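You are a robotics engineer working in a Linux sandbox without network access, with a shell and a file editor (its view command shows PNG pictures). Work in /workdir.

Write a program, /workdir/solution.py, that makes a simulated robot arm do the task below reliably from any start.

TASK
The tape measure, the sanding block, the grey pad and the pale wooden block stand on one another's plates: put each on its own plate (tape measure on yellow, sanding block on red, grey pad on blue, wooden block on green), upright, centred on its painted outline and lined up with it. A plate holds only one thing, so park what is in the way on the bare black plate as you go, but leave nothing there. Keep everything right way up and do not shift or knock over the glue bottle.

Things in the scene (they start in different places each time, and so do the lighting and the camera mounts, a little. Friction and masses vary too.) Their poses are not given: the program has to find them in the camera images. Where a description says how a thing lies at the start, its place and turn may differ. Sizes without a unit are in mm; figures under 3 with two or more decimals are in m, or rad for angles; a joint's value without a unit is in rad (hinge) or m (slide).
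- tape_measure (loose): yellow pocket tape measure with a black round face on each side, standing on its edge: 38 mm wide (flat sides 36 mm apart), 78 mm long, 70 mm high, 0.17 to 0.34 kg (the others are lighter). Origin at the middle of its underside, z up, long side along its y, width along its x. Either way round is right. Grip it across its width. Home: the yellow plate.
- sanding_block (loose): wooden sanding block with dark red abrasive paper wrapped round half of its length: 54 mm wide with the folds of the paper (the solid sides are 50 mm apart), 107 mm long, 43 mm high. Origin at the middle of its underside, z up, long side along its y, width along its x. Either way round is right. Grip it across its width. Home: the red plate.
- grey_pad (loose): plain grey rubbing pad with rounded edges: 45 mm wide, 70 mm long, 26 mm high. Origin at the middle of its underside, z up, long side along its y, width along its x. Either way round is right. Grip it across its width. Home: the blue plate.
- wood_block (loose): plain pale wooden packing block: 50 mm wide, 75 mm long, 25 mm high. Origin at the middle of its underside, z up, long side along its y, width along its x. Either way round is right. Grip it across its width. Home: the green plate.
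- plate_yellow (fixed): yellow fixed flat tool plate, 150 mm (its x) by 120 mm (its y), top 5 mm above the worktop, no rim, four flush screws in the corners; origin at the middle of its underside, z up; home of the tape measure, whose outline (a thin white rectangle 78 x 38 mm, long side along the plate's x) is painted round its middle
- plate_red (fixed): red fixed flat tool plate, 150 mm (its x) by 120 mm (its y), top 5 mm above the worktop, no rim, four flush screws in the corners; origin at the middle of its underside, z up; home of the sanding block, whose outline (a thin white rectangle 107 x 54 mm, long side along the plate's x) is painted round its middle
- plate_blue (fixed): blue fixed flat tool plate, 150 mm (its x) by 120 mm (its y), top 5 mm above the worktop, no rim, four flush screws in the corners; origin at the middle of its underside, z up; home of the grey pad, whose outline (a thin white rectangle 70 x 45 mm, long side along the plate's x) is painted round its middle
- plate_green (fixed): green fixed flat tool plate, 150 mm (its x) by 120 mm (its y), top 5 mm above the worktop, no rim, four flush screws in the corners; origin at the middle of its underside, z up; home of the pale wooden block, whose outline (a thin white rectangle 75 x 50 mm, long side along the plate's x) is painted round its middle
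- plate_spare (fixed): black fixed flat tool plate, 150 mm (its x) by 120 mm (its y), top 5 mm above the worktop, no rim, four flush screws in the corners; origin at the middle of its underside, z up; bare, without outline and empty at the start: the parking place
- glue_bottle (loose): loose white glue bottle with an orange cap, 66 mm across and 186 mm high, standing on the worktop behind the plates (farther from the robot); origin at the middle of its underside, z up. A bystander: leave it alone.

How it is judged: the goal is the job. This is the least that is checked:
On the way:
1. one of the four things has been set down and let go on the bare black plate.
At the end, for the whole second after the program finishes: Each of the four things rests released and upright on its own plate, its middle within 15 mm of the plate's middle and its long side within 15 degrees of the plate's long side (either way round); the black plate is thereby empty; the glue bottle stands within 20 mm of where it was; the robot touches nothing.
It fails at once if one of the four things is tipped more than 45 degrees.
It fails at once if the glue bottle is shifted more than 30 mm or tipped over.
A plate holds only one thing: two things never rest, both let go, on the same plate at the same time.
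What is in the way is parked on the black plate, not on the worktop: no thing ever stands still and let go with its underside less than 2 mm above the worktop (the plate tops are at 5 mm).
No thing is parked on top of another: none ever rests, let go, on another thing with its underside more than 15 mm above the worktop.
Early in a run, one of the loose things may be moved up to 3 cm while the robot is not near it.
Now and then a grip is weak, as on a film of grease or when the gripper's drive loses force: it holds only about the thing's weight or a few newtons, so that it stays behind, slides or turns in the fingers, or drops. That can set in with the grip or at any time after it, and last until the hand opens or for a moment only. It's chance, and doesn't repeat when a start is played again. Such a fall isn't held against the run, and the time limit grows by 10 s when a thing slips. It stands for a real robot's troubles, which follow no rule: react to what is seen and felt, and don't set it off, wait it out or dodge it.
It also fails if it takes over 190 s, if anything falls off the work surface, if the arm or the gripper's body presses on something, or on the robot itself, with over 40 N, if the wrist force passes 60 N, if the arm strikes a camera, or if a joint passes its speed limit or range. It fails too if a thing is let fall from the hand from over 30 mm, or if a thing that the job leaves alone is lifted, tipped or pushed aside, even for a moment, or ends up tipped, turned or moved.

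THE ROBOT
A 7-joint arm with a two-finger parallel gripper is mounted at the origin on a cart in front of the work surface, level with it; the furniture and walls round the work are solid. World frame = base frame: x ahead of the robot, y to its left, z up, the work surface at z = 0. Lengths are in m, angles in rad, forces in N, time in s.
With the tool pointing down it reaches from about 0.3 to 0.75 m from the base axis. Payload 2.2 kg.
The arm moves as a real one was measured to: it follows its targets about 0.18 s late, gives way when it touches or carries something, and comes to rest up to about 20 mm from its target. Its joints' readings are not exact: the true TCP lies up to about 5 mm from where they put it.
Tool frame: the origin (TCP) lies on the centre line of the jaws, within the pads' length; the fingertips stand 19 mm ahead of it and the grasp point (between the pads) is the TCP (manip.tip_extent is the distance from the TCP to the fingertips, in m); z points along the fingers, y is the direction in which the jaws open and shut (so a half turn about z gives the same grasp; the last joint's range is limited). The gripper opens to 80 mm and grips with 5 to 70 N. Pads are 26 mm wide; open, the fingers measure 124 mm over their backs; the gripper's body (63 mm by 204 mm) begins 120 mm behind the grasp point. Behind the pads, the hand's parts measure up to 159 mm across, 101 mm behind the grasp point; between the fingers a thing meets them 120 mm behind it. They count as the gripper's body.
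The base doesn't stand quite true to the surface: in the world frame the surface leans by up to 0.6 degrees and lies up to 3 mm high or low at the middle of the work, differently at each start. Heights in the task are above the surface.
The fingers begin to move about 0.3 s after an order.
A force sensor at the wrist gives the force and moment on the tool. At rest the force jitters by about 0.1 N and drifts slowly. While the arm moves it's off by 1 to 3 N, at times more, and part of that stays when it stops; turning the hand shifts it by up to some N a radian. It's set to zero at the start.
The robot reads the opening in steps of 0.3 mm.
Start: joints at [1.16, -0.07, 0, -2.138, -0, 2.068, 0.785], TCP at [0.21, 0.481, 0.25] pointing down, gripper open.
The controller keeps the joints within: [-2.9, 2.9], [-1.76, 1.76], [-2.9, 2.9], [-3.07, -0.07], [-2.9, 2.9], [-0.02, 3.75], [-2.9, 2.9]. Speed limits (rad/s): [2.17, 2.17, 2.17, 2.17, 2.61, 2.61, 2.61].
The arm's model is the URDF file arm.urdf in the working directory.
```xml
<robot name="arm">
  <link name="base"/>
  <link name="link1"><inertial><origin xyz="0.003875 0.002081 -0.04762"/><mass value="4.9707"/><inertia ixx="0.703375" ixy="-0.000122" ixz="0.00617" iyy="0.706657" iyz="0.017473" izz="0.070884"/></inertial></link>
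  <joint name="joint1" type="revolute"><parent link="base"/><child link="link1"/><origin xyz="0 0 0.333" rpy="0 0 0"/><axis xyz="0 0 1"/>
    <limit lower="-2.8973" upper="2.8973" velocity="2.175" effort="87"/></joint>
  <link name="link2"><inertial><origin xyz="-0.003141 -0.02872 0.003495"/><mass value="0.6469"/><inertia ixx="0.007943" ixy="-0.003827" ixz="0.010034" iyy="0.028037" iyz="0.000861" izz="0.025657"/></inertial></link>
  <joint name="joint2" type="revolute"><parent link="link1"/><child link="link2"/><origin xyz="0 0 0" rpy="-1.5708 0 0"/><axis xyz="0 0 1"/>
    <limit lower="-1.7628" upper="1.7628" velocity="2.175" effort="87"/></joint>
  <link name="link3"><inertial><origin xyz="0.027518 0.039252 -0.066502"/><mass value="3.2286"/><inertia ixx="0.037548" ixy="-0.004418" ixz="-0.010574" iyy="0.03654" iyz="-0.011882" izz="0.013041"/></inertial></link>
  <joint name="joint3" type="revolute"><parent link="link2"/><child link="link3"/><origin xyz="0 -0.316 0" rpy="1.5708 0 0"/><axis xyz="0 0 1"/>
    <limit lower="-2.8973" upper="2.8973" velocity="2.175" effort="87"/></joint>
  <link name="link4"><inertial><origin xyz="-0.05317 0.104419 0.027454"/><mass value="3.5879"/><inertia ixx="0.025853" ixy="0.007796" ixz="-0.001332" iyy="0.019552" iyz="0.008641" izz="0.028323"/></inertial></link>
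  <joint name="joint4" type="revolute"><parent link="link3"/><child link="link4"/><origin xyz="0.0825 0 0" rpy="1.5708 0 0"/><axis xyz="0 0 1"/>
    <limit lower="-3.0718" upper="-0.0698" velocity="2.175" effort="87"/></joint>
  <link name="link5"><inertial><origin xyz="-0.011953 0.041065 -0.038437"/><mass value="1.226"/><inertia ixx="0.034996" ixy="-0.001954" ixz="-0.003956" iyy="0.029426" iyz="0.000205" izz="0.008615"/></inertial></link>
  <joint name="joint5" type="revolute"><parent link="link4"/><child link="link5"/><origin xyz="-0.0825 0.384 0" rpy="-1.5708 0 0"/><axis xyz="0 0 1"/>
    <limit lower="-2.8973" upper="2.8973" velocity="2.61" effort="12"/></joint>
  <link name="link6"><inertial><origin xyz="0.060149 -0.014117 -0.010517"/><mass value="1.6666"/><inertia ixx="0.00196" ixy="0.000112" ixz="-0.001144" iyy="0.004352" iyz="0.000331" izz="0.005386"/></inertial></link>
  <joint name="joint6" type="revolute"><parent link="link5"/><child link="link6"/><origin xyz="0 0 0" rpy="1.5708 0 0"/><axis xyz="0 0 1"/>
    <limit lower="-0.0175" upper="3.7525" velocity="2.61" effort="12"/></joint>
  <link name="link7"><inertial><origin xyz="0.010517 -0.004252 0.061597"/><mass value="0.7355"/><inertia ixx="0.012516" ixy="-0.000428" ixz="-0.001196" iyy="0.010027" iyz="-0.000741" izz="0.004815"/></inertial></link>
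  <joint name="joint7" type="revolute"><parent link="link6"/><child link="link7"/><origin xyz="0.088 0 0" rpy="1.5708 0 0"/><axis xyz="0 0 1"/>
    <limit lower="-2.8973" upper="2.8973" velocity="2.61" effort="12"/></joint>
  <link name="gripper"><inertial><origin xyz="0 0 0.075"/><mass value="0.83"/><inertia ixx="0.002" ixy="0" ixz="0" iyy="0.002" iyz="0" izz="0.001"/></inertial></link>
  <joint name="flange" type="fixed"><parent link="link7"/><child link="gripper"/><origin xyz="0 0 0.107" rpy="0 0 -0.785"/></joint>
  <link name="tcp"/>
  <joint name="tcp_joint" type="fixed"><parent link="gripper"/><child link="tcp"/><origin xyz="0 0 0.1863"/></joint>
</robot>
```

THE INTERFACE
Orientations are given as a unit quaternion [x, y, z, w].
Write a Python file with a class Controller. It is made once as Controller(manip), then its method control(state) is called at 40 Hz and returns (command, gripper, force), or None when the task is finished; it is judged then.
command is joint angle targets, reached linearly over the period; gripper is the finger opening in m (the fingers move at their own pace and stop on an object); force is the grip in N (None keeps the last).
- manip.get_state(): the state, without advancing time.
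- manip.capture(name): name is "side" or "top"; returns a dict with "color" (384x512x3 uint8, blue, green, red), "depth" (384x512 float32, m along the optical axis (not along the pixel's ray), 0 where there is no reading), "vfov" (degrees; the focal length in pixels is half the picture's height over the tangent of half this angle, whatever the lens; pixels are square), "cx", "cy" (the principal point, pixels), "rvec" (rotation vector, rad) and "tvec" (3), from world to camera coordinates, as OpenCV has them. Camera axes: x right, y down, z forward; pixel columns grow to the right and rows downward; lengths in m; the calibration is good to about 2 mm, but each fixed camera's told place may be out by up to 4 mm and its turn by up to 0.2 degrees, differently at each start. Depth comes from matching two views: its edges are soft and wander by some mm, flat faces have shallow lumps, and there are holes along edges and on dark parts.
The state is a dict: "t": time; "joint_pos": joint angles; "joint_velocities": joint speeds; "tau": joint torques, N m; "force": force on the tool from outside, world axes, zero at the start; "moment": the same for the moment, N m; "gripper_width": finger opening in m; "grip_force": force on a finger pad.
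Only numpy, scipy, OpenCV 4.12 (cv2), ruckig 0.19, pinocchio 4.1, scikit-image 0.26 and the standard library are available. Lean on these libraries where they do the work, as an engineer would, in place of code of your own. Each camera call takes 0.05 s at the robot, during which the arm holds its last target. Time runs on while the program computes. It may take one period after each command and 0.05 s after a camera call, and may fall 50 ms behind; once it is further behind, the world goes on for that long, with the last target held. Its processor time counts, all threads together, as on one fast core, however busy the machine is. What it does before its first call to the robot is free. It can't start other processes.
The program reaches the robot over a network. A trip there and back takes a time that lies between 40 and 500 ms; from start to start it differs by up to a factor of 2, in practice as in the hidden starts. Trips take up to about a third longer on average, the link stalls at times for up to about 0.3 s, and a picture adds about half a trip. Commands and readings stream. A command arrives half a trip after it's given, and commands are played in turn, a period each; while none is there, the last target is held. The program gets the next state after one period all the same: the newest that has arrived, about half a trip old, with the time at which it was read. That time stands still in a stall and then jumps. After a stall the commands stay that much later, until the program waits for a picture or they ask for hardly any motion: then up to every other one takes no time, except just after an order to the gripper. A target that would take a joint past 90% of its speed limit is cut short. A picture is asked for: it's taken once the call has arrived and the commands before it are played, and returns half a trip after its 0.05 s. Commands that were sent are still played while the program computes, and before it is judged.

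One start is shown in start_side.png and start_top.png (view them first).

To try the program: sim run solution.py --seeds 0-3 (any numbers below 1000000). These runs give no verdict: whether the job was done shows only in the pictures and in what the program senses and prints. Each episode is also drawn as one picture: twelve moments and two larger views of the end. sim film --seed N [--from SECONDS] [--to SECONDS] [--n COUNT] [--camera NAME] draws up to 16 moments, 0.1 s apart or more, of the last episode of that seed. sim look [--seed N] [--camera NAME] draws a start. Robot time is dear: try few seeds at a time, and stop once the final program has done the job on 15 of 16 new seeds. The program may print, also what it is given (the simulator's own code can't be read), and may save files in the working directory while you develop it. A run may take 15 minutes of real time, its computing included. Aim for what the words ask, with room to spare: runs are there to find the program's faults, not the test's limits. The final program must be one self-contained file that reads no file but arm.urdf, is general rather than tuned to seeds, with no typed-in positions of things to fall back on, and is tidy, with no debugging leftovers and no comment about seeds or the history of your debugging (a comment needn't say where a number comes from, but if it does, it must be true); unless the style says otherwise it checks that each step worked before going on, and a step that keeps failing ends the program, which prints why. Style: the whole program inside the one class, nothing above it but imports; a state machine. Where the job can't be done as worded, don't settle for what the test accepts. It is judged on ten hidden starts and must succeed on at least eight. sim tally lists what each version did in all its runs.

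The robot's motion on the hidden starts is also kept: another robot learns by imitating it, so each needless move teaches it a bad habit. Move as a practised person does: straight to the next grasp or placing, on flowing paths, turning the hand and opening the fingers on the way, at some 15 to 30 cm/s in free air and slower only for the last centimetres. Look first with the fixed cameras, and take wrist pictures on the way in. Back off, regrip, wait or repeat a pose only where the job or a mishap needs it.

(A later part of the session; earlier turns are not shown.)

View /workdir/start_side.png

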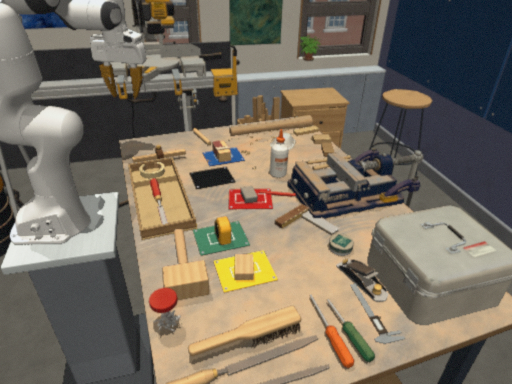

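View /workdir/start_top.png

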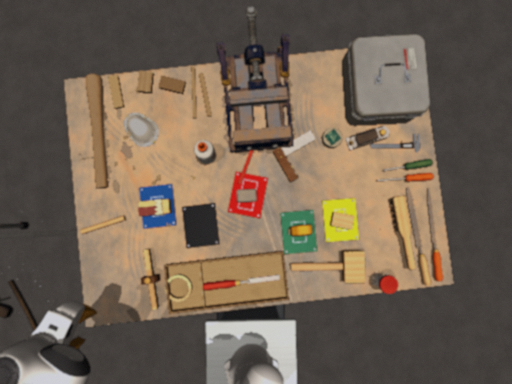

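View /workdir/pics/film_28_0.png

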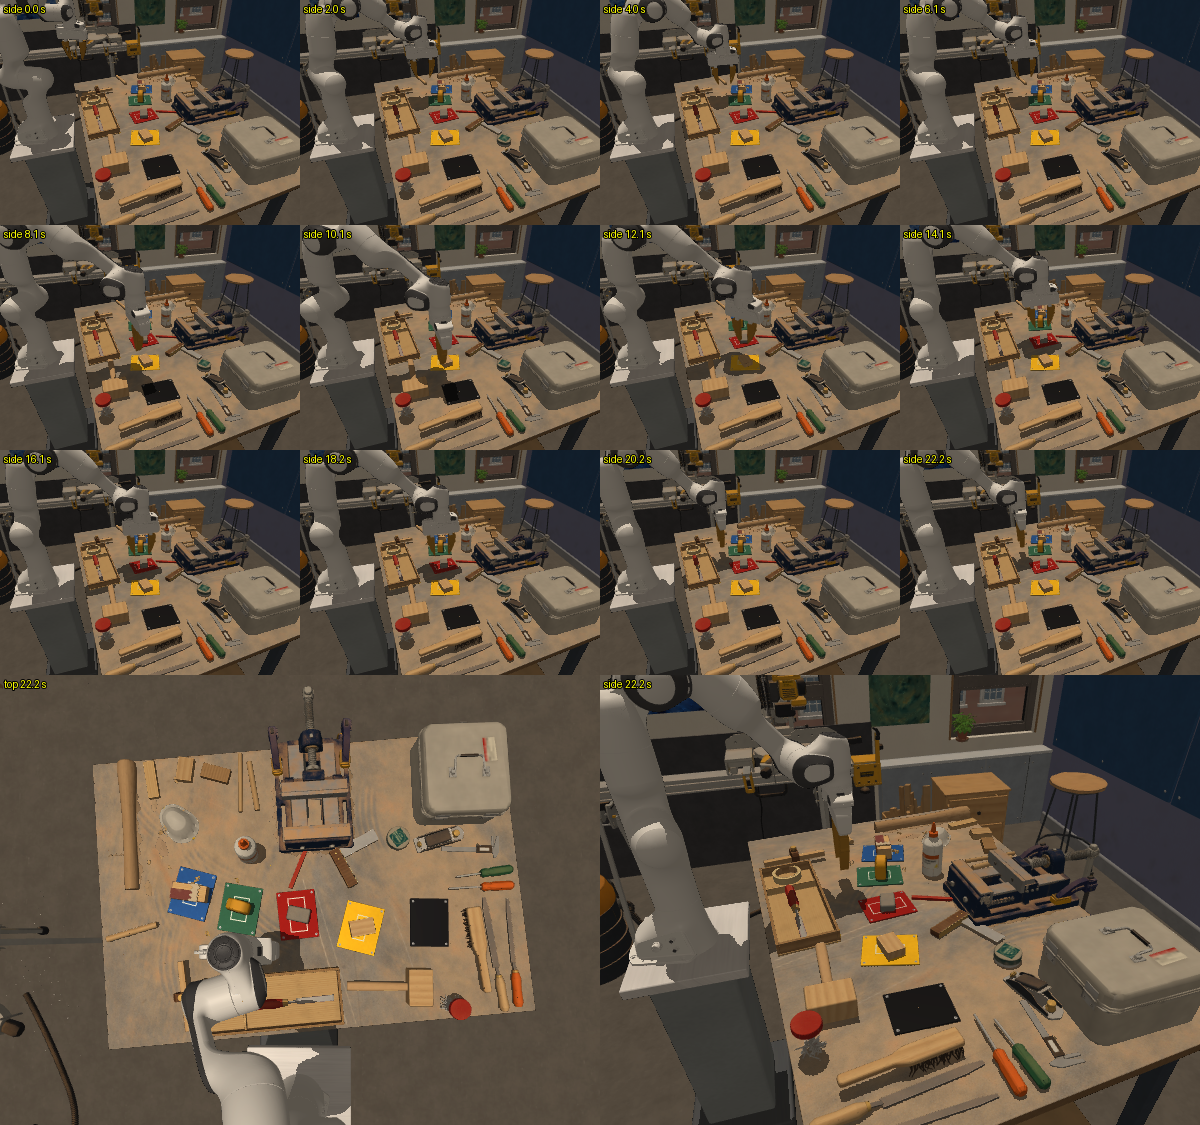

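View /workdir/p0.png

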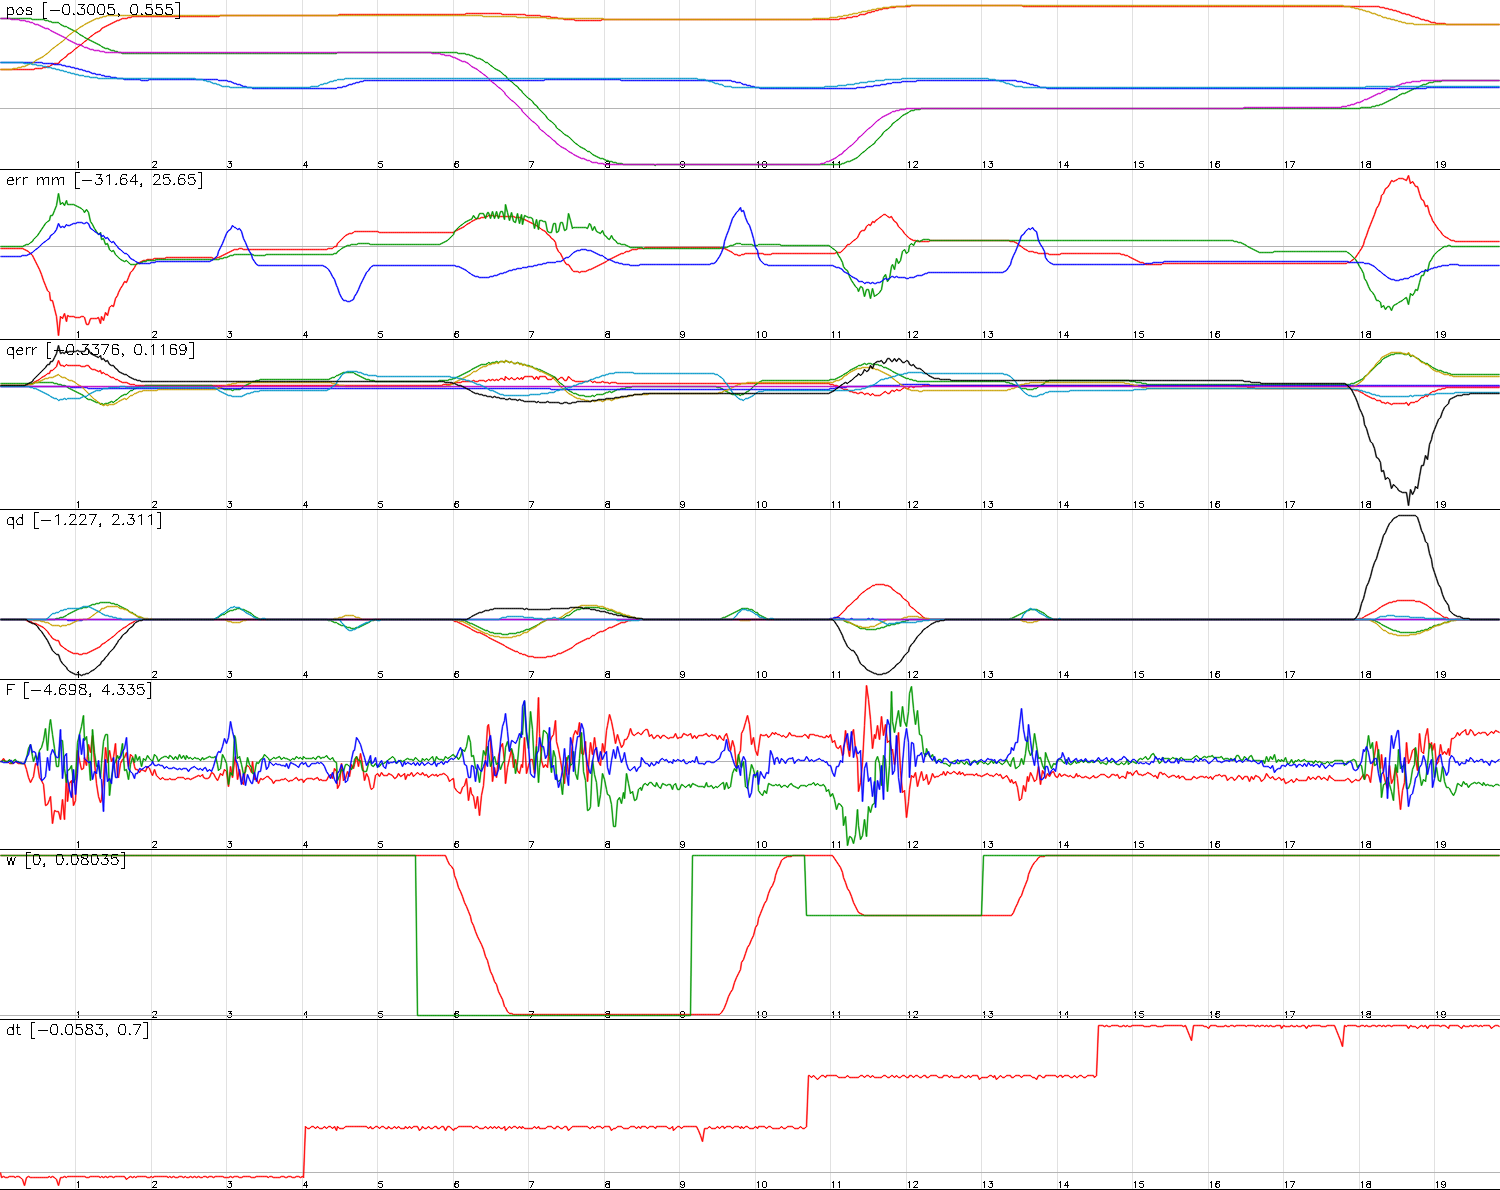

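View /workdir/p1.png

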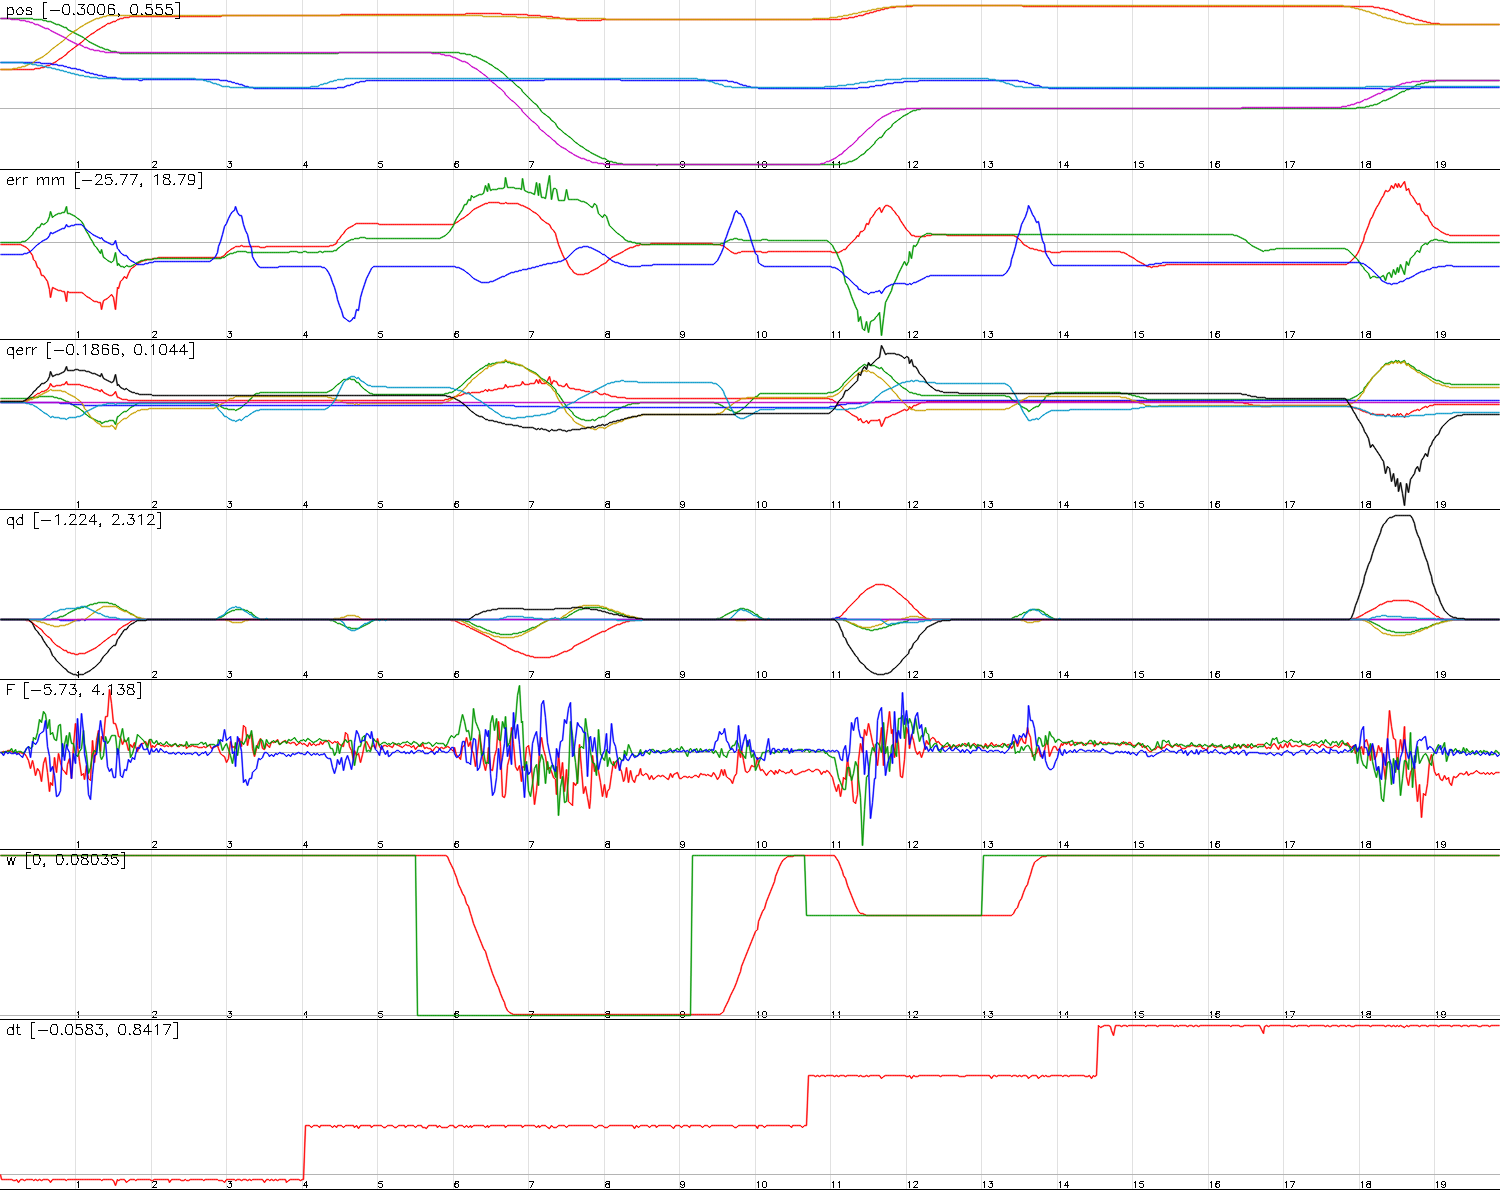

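```bash
cd /workdir; cat > an2.py <<'E'
import numpy as np,pickle,glob,pinocchio as pin
np.set_printoptions(precision=4,suppress=True,linewidth=170)
M=pin.buildModelFromUrdf('arm.urdf');D=M.createData()
for n,fn in enumerate(sorted(glob.glob('data/m*'))):
    L,Q,P,G,C=pickle.load(open(fn,'rb'));Q=np.array(Q)
    q=np.array([s['joint_pos'] for s in L]);v=np.array([s['joint_velocities'] for s in L]);a=np.gradient(v,.025,axis=0)
    for j in (0,1,3,5,6):
        best=[]
        for k in range(1,9):
            e=np.r_[[Q[0]]*k,Q[:-k]]-q
            m=(abs(v[:,j])>.015)&(abs(v[:,j])<1.3);m[710:]=False
            A=np.c_[v[m,j],np.sign(v[m,j]),np.ones(m.sum()),a[m,j]]
            x=np.linalg.lstsq(A,e[m,j],rcond=None)[0];best.append((np.std(A@x-e[m,j]),k,x))
        print(j,*min(best,key=lambda b:b[0]),'|',*best[3])
    for i in (95,155,220,360,420,515,575,640,700,790): print(i,(Q[i]-q[i]),np.array(L[i]['tau'])-pin.computeGeneralizedGravity(M,D,q[i]))
E
python3 an2.py
cat > v2.py <<'E'
from v import *
fs=sorted(glob.glob('data/[gh]*'))
o=[]
for f in fs[6:]:
    c=pickle.load(open(f,'rb'))['top0'];o.append(cv2.resize(c['color'][125:260,110:400],None,fx=1.5,fy=1.5,interpolation=cv2.INTER_CUBIC))
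cv2.imwrite('a.png',np.vstack([np.hstack(o[i:i+4]) for i in range(0,20,4)]))
L,Q,P,G,C=pickle.load(open(sorted(glob.glob('data/m*'))[0],'rb'))
cv2.imwrite('b.png',np.vstack([np.hstack([c[k]['color'] for c in C]) for k in (1,2)]))
c=pickle.load(open(fs[0],'rb'))['top0'];P=cloud(c)
for y in np.arange(.5,-.55,-.05):
    print('%5.2f'%y,' '.join('%4d'%(1e3*np.max(P[(abs(P[...,0]-x)<.0125)&(abs(P[...,1]-y)<.025)&(c['depth']>0)][:,2],initial=0)) for x in np.arange(.25,.85,.025)))
print(np.arange(.25,.85,.025))
E
python3 v2.py
```

View /workdir/a.png

View /workdir/b.png

```text
0 0.010820959297681268 7 [ 0.0814  0.0039 -0.0055  0.007 ] | 0.010980833677824818 4 [ 0.1463  0.008  -0.0057  0.0158]
1 0.007947743586131954 8 [ 0.1628  0.007  -0.0185  0.0086] | 0.01117064972780315 4 [ 0.2213  0.0117 -0.0183  0.0233]
3 0.009732886180591205 8 [ 0.1716  0.0089 -0.0047  0.0009] | 0.010751523709773192 4 [ 0.2536  0.0107 -0.0041  0.0175]
5 0.006831545208103155 6 [ 0.1111  0.0246 -0.0075  0.0083] | 0.007368359658198537 4 [ 0.1365  0.0256 -0.0075  0.0127]
6 0.013693237706335992 8 [ 0.0847  0.0198  0.0058 -0.0015] | 0.01440940761098267 4 [0.1768 0.0234 0.0037 0.0114]
95 [-0.0026 -0.0008  0.0057  0.0106 -0.      0.0027 -0.0128] [ 0.3687 -1.5324  0.7883  1.7035 -0.1084  0.6107 -0.4921]
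155 [-0.0026 -0.0175  0.0057 -0.0106 -0.      0.0126 -0.0128] [ 0.3565 -2.4452  0.7684  0.8903 -0.1446  0.7857 -0.4319]
220 [-0.0026 -0.0145  0.0057  0.0018 -0.     -0.0278 -0.0127] [ 0.3744 -1.9043  0.7656  0.7367 -0.1387 -0.7344 -0.4221]
360 [-0.0075  0.0004  0.0084  0.0222 -0.     -0.0356  0.0212] [-0.6492 -1.1396  0.1303  1.7551  0.1769 -0.7755  0.4144]
420 [-0.0075 -0.0169  0.0084 -0.0095 -0.      0.0118  0.0211] [-0.6723 -2.2034  0.0795  0.9855  0.2377  0.7992  0.4198]
515 [-0.0009 -0.0127 -0.0029  0.0123 -0.     -0.035  -0.0169] [-0.4388 -2.2066 -0.5291  1.6766 -0.1407 -0.691  -0.4222]
575 [-0.0009 -0.0173 -0.0029 -0.0104 -0.      0.0138 -0.0168] [-0.4834 -2.2144 -0.5771  0.874  -0.175   0.8158 -0.4494]
640 [-0.0009 -0.0045 -0.0029  0.0057 -0.      0.0075 -0.0168] [-0.4964 -1.6451 -0.6111  1.6634 -0.1571  0.7809 -0.3977]
700 [ 0.006  -0.0044 -0.0029  0.0058 -0.      0.0075 -0.0078] [ 0.5631 -1.6566  0.2047  1.6433 -0.1072  0.7612 -0.2903]
790 [ 0.004  -0.0333 -0.0028 -0.0272 -0.      0.0188  0.0214] [-0.19   -2.631  -0.5042 -0.1941  0.1908  0.7954  0.4543]
0 0.002760948761614841 8 [ 0.0602  0.005  -0.0014  0.0045] | 0.003717074131727291 4 [ 0.1493  0.0091 -0.0017  0.015 ]
1 0.008160163777590596 8 [ 0.1504  0.0093 -0.0204  0.0083] | 0.010929512820635213 4 [ 0.212   0.0132 -0.0199  0.023 ]
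3 0.00922805498462839 8 [ 0.181   0.0081 -0.0053  0.0009] | 0.01050522241308128 4 [ 0.2631  0.0098 -0.0048  0.0175]
5 0.006334832743485581 6 [ 0.1007  0.0257 -0.0085  0.0085] | 0.0067302611173597916 4 [ 0.1237  0.027  -0.0082  0.013 ]
6 0.009927927729737605 7 [ 0.0993  0.0224  0.008  -0.0001] | 0.010322965940719927 4 [0.1698 0.024  0.0071 0.0097]
95 [-0.0033 -0.0004  0.006   0.0109 -0.      0.0027 -0.0131] [ 0.3096 -1.263   0.7294  1.8507 -0.0824  0.6242 -0.4058]
155 [-0.0033 -0.0175  0.006  -0.0106 -0.      0.0126 -0.0131] [ 0.2474 -2.2569  0.7131  1.0837 -0.1739  0.8087 -0.4229]
220 [-0.0033 -0.0144  0.006   0.0018 -0.     -0.0277 -0.013 ] [ 0.3113 -1.6942  0.7281  0.8304 -0.165  -0.6774 -0.4178]
360 [-0.0075  0.0004  0.0084  0.0222 -0.     -0.0356  0.0213] [-0.3181 -1.046   0.4131  1.8296  0.2328 -0.6892  0.4446]
420 [-0.0075 -0.0169  0.0084 -0.0095 -0.      0.0118  0.0211] [-0.3398 -2.1454  0.351   0.9901  0.227   0.7884  0.4312]
515 [-0.0009 -0.0126 -0.0029  0.0123 -0.     -0.035  -0.0169] [-0.2723 -2.0147 -0.3777  1.797  -0.1258 -0.6641 -0.4634]
575 [-0.0009 -0.0174 -0.0029 -0.0104 -0.      0.0138 -0.0168] [-0.3219 -2.0835 -0.4126  0.9902 -0.2164  0.8244 -0.4293]
640 [-0.0009 -0.0045 -0.0029  0.0057 -0.      0.0075 -0.0168] [-0.2494 -1.4724 -0.4041  1.7151 -0.178   0.7353 -0.4783]
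700 [ 0.006  -0.0045 -0.0029  0.0058 -0.      0.0075 -0.0078] [ 0.8135 -1.5323  0.4389  1.7287 -0.1211  0.8099 -0.2776]
790 [ 0.004  -0.0333 -0.0028 -0.0272 -0.      0.0188  0.0213] [-0.0809 -2.3714 -0.4149 -0.0808  0.2347  0.8456  0.4395]
 0.50  607  471  455    3    0    0    0    0    2    1   19    6    2    2    2   38   40   43   39   43   40   38   42   37
 0.45  611  471  462    0    1    1    0    1    1    0   18   14    2    3    4    4    2    2    6    3    7    6    8    8
 0.40  563  465  416    7    1    0    1    0    2    1    1    2    2   20   25   20    8    7    5    3    4    6   31   51
 0.35   34   37   66   56   29   34   33    3    0    0    0    2    7   27   32   32   10    6    4    2    4    5   30   44
 0.30   33   35   51   44   32    3    1    3    0    1    5    2    5   31   30   31   16    9    4    5    1    5    5    9
 0.25   27    7   26   29   28    5    0    7    4    3    4    1    3    2    2    5    6    6    3    3    5    3    2    5
 0.20   28   31   31   14   32   12    3    5    7    6    8    8    7    8    4    2    8    5   18  115  114   39   20    6
 0.15   22   35   26   20   30   32    2    0    3    4    6    9   11    8    2    1    3    4  120  177  177  111   28    2
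 0.10   12   36   25    9   13   33    0    0    3    5    7    6   13    6    4    6    3    0    7  109  108   14    8    5
 0.05    6   30   25    8    9   32    2    1    7    7    4   15   20    6    3    5    2    5    6    2   70  102  101   70
 0.00    7   14   16    7    4   34    1    0    7    6   30   33   31    9    9    2    6    7   12   12   58  105  104   91
-0.05    6    7   15    4    6   30   25    4    4    6   24   31   29    7    5    2    4    0    1    6   47  105  104  100
-0.10   12    7    9   27   31   31   30    2    6    1   12    7    4    7    1    2    0    2   11   17   56  102  105  101
-0.15   33   33   31   31   34   11    3    7   29   52   51   42    6    5    3    1   20   20   21   22   18  101  104  100
-0.20    0    1    0   31   30    0    0    5    7   48   53   53   11    7    2    1   11    6    5    3    7   11   13   11
-0.25    0    0    0   38   38    0    0    0    5   24   43   31    5    1    3    2    4    1    5    4    2    2   15   10
-0.30    0    0    1   37   37    3    0    3    1    4    5    9    8   16    7    9    7    0    6    5    7   34   31   29
-0.35    0   44   61   62   62   62   58    1    2    4    7    9   15   74   68   13    9    6    4    5    5   25   27   23
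-0.40    2   44   60   59   62   60   52    3    1    3    7    7   53   72   67    4    3    6    6    1    5   36   39  125
-0.45   85   97   99    0    0    0    2    2    1    1    0    2    3    4    4    3    4    4    6    4    3   39   53   48
-0.50   83   96   97    5    1    1    4    0    2    7    9   42   44   48    4    4   12   12    3    1   10   11   29   29
[0.25  0.275 0.3   0.325 0.35  0.375 0.4   0.425 0.45  0.475 0.5   0.525
 0.55  0.575 0.6   0.625 0.65  0.675 0.7   0.725 0.75  0.775 0.8   0.825]
```

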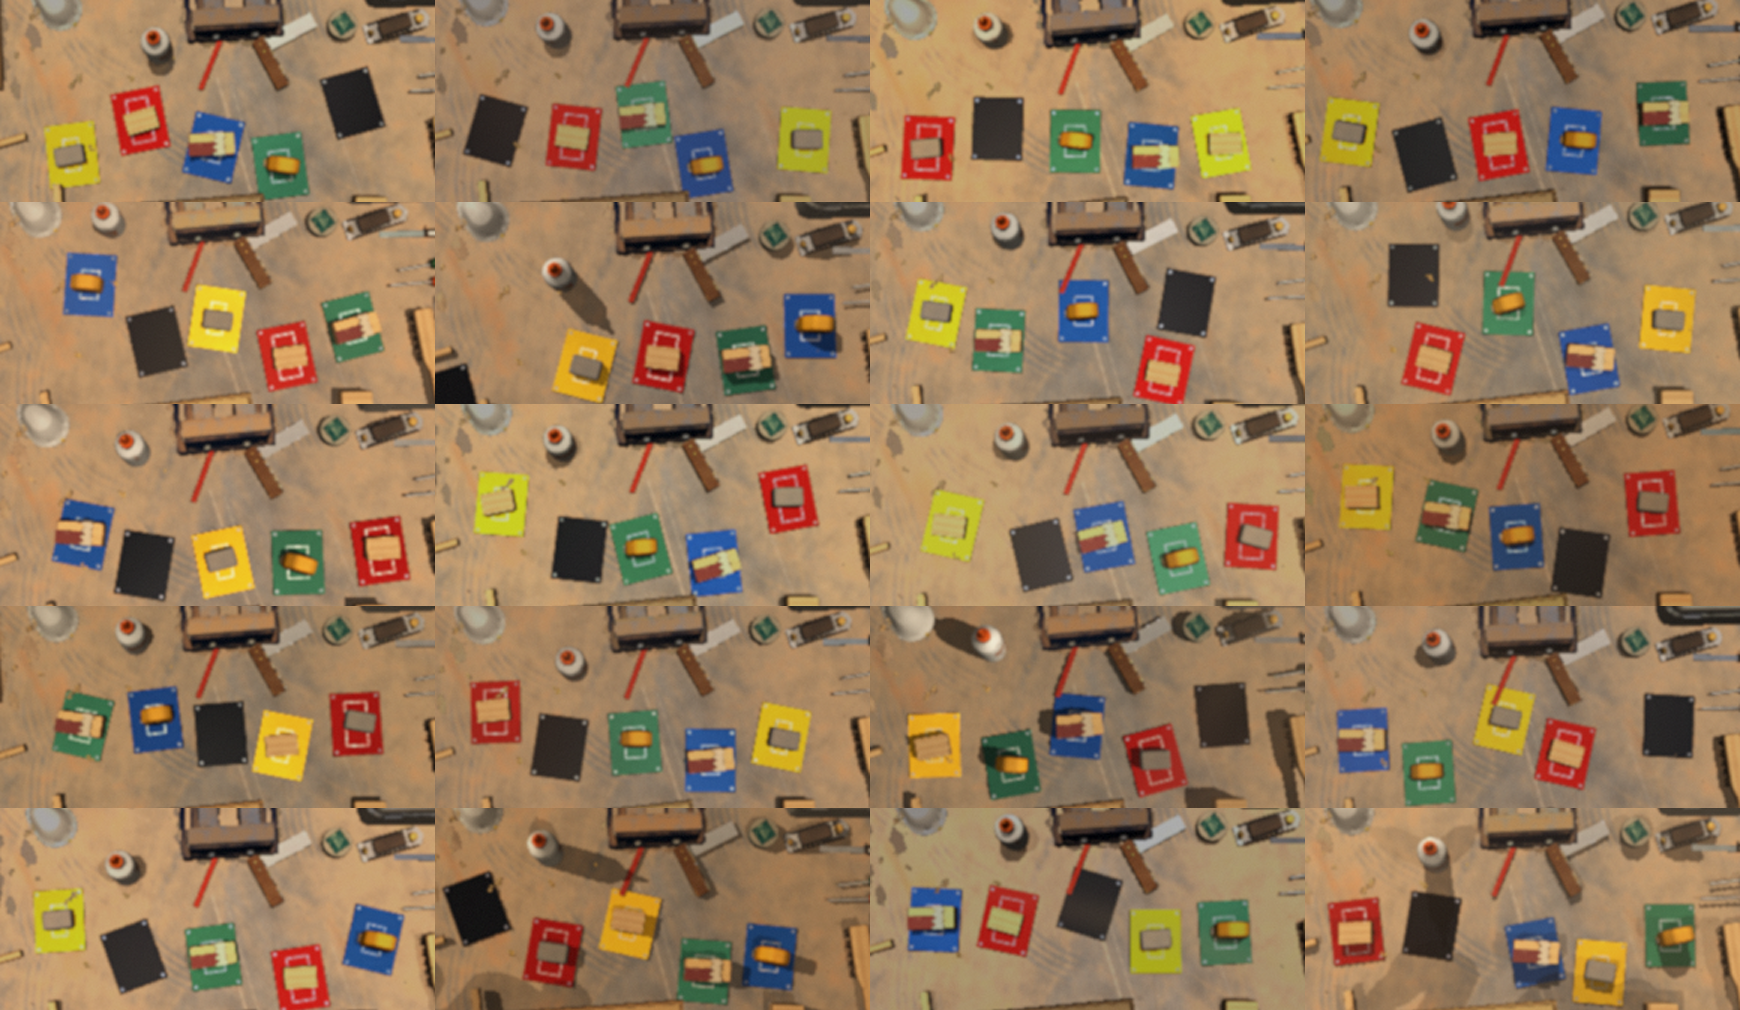

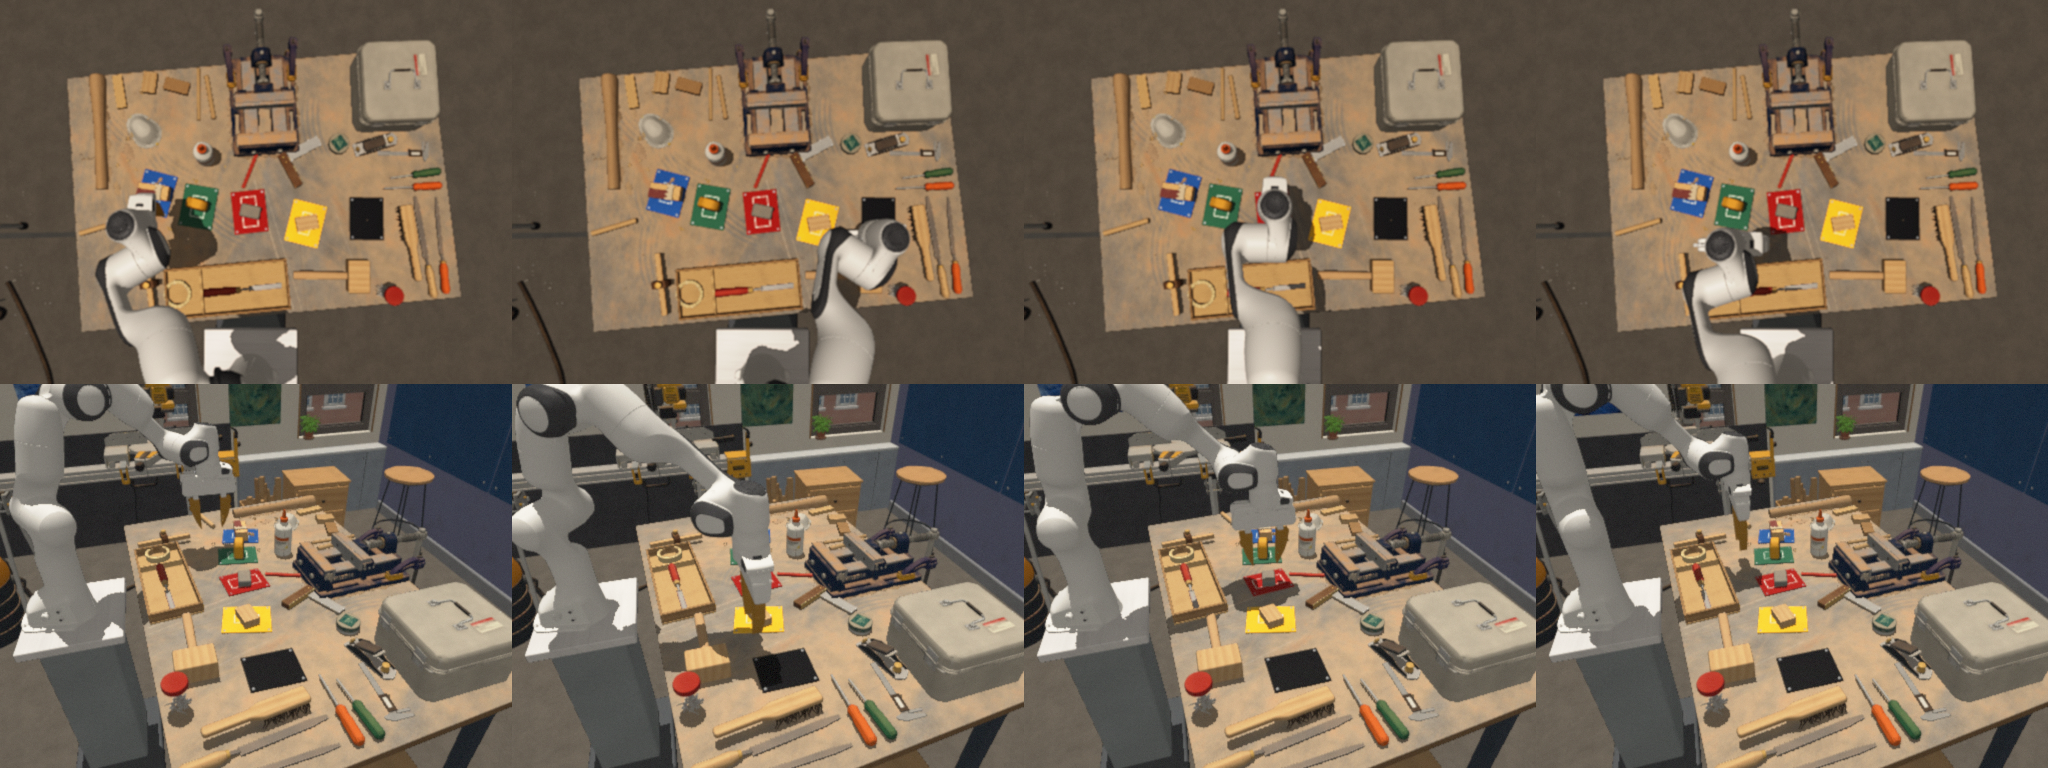

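```bash
cd /workdir; cat > an3.py <<'E'
import numpy as np,pickle,glob,pinocchio as pin
from scipy.signal import savgol_filter as sg
np.set_printoptions(precision=3,suppress=True,linewidth=170)
M=pin.buildModelFromUrdf('arm.urdf');D=M.createData()
for fr in ('tcp','gripper'):
 f=M.getFrameId(fr)
 for n,fn in enumerate(sorted(glob.glob('data/m*'))):
    L,Q,P,G,C=pickle.load(open(fn,'rb'));Q=np.array(Q)
    q=np.array([s['joint_pos'] for s in L]);v=np.array([s['joint_velocities'] for s in L]);tau=np.array([s['tau'] for s in L]);a=sg(v,7,2,deriv=1,delta=.025,axis=0)
    res=[]
    for k in np.arange(1,8,.5):
        Qd=np.array([np.interp(np.arange(len(Q))-k,np.arange(len(Q)),Q[:,j]) for j in range(7)]).T
        A=[];b=[]
        for i in range(60,700):
            J=pin.computeFrameJacobian(M,D,q[i],f,pin.LOCAL_WORLD_ALIGNED);e=Qd[i]-q[i];T=J[:3].T@J[:3];R=J[3:].T@J[3:]
            A.append(np.c_[np.diag(e),T@e,R@e,-np.diag(v[i]),-T@v[i],-R@v[i],np.eye(7)]);b.append(tau[i]-pin.computeGeneralizedGravity(M,D,q[i]))
        A=np.vstack(A);b=np.hstack(b);x=np.linalg.lstsq(A,b,rcond=None)[0];res.append((np.std(A@x-b),k,x))
    r=min(res,key=lambda r:r[0]);print(fr,r[0],r[1],r[2][:9],r[2][9:18],r[2][18:],sep='\n ')
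    for j in (0,1,3,5,6):
        m=abs(v[:,j])>.02;y=np.array([tau[i]-pin.rnea(M,D,q[i],v[i],a[i]) for i in range(len(q))])[m,j]
        A=np.c_[np.sign(v[m,j]),v[m,j],a[m,j],np.ones(m.sum())];x=np.linalg.lstsq(A,y,rcond=None)[0];print('  fr',j,x,np.std(A@x-y))
E
python3 an3.py
```

```text
tcp
 0.2334499323736139
 5.0
 [  68.793   44.261   61.914   28.036 3623.47    22.282   15.658  227.933    6.855]
 [  8.728   6.991 -19.863   6.303  -0.984   2.404   2.294  22.982   0.875]
 [-0.048 -0.491 -0.153  0.339  0.017  0.066 -0.11 ]
  fr 0 [ 0.687  0.563  0.154 -0.056] 0.15841263824975038
  fr 1 [ 1.112 -0.036  0.38  -2.004] 0.12284843878051821
  fr 3 [0.927 0.198 0.134 0.806] 0.07222433835303514
  fr 5 [ 0.761 -0.005  0.045  0.019] 0.03281247206203806
  fr 6 [ 0.467  0.017  0.043 -0.002] 0.04252226373322837
tcp
 0.2054478253500945
 5.5
 [  66.621   46.585   51.774   24.379 1930.431   24.314   18.187  249.485    3.647]
 [  8.498   7.489 -14.825   5.759 -18.577   2.724   2.715  25.631   0.432]
 [ 0.11  -0.222  0.026  0.359 -0.003  0.106 -0.114]
  fr 0 [0.758 0.546 0.227 0.082] 0.1125651902475139
  fr 1 [ 1.089  0.041  0.405 -1.846] 0.12984237031832546
  fr 3 [0.939 0.097 0.138 0.897] 0.0676053285775843
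  fr 5 [0.751 0.036 0.043 0.043] 0.032457948564385074
  fr 6 [ 0.465  0.016  0.045 -0.   ] 0.04057375773367826
gripper
 0.1566578598953632
 5.5
 [  42.753   26.92    60.423   27.839 -455.819   24.607   10.17   345.142   14.147]
 [  4.918   5.671 -10.797   5.587   1.04    2.138   1.129  32.794   1.848]
 [-0.132 -0.28  -0.163  0.129 -0.008  0.025 -0.087]
  fr 0 [ 0.687  0.563  0.154 -0.056] 0.15841263824975038
  fr 1 [ 1.112 -0.036  0.38  -2.004] 0.12284843878051821
  fr 3 [0.927 0.198 0.134 0.806] 0.07222433835303514
  fr 5 [ 0.761 -0.005  0.045  0.019] 0.03281247206203806
  fr 6 [ 0.467  0.017  0.043 -0.002] 0.04252226373322837
gripper
 0.10950064030492385
 6.0
 [  38.643   28.541   51.55    24.497 3754.847   26.797   12.418  377.186   11.559]
 [ 4.506  6.23  -1.477  5.2   -2.962  2.442  1.412 36.194  1.572]
 [ 0.017  0.025  0.016  0.125  0.027  0.06  -0.087]
  fr 0 [0.758 0.546 0.227 0.082] 0.1125651902475139
  fr 1 [ 1.089  0.041  0.405 -1.846] 0.12984237031832546
  fr 3 [0.939 0.097 0.138 0.897] 0.0676053285775843
  fr 5 [0.751 0.036 0.043 0.043] 0.032457948564385074
  fr 6 [ 0.465  0.016  0.045 -0.   ] 0.04057375773367826
```

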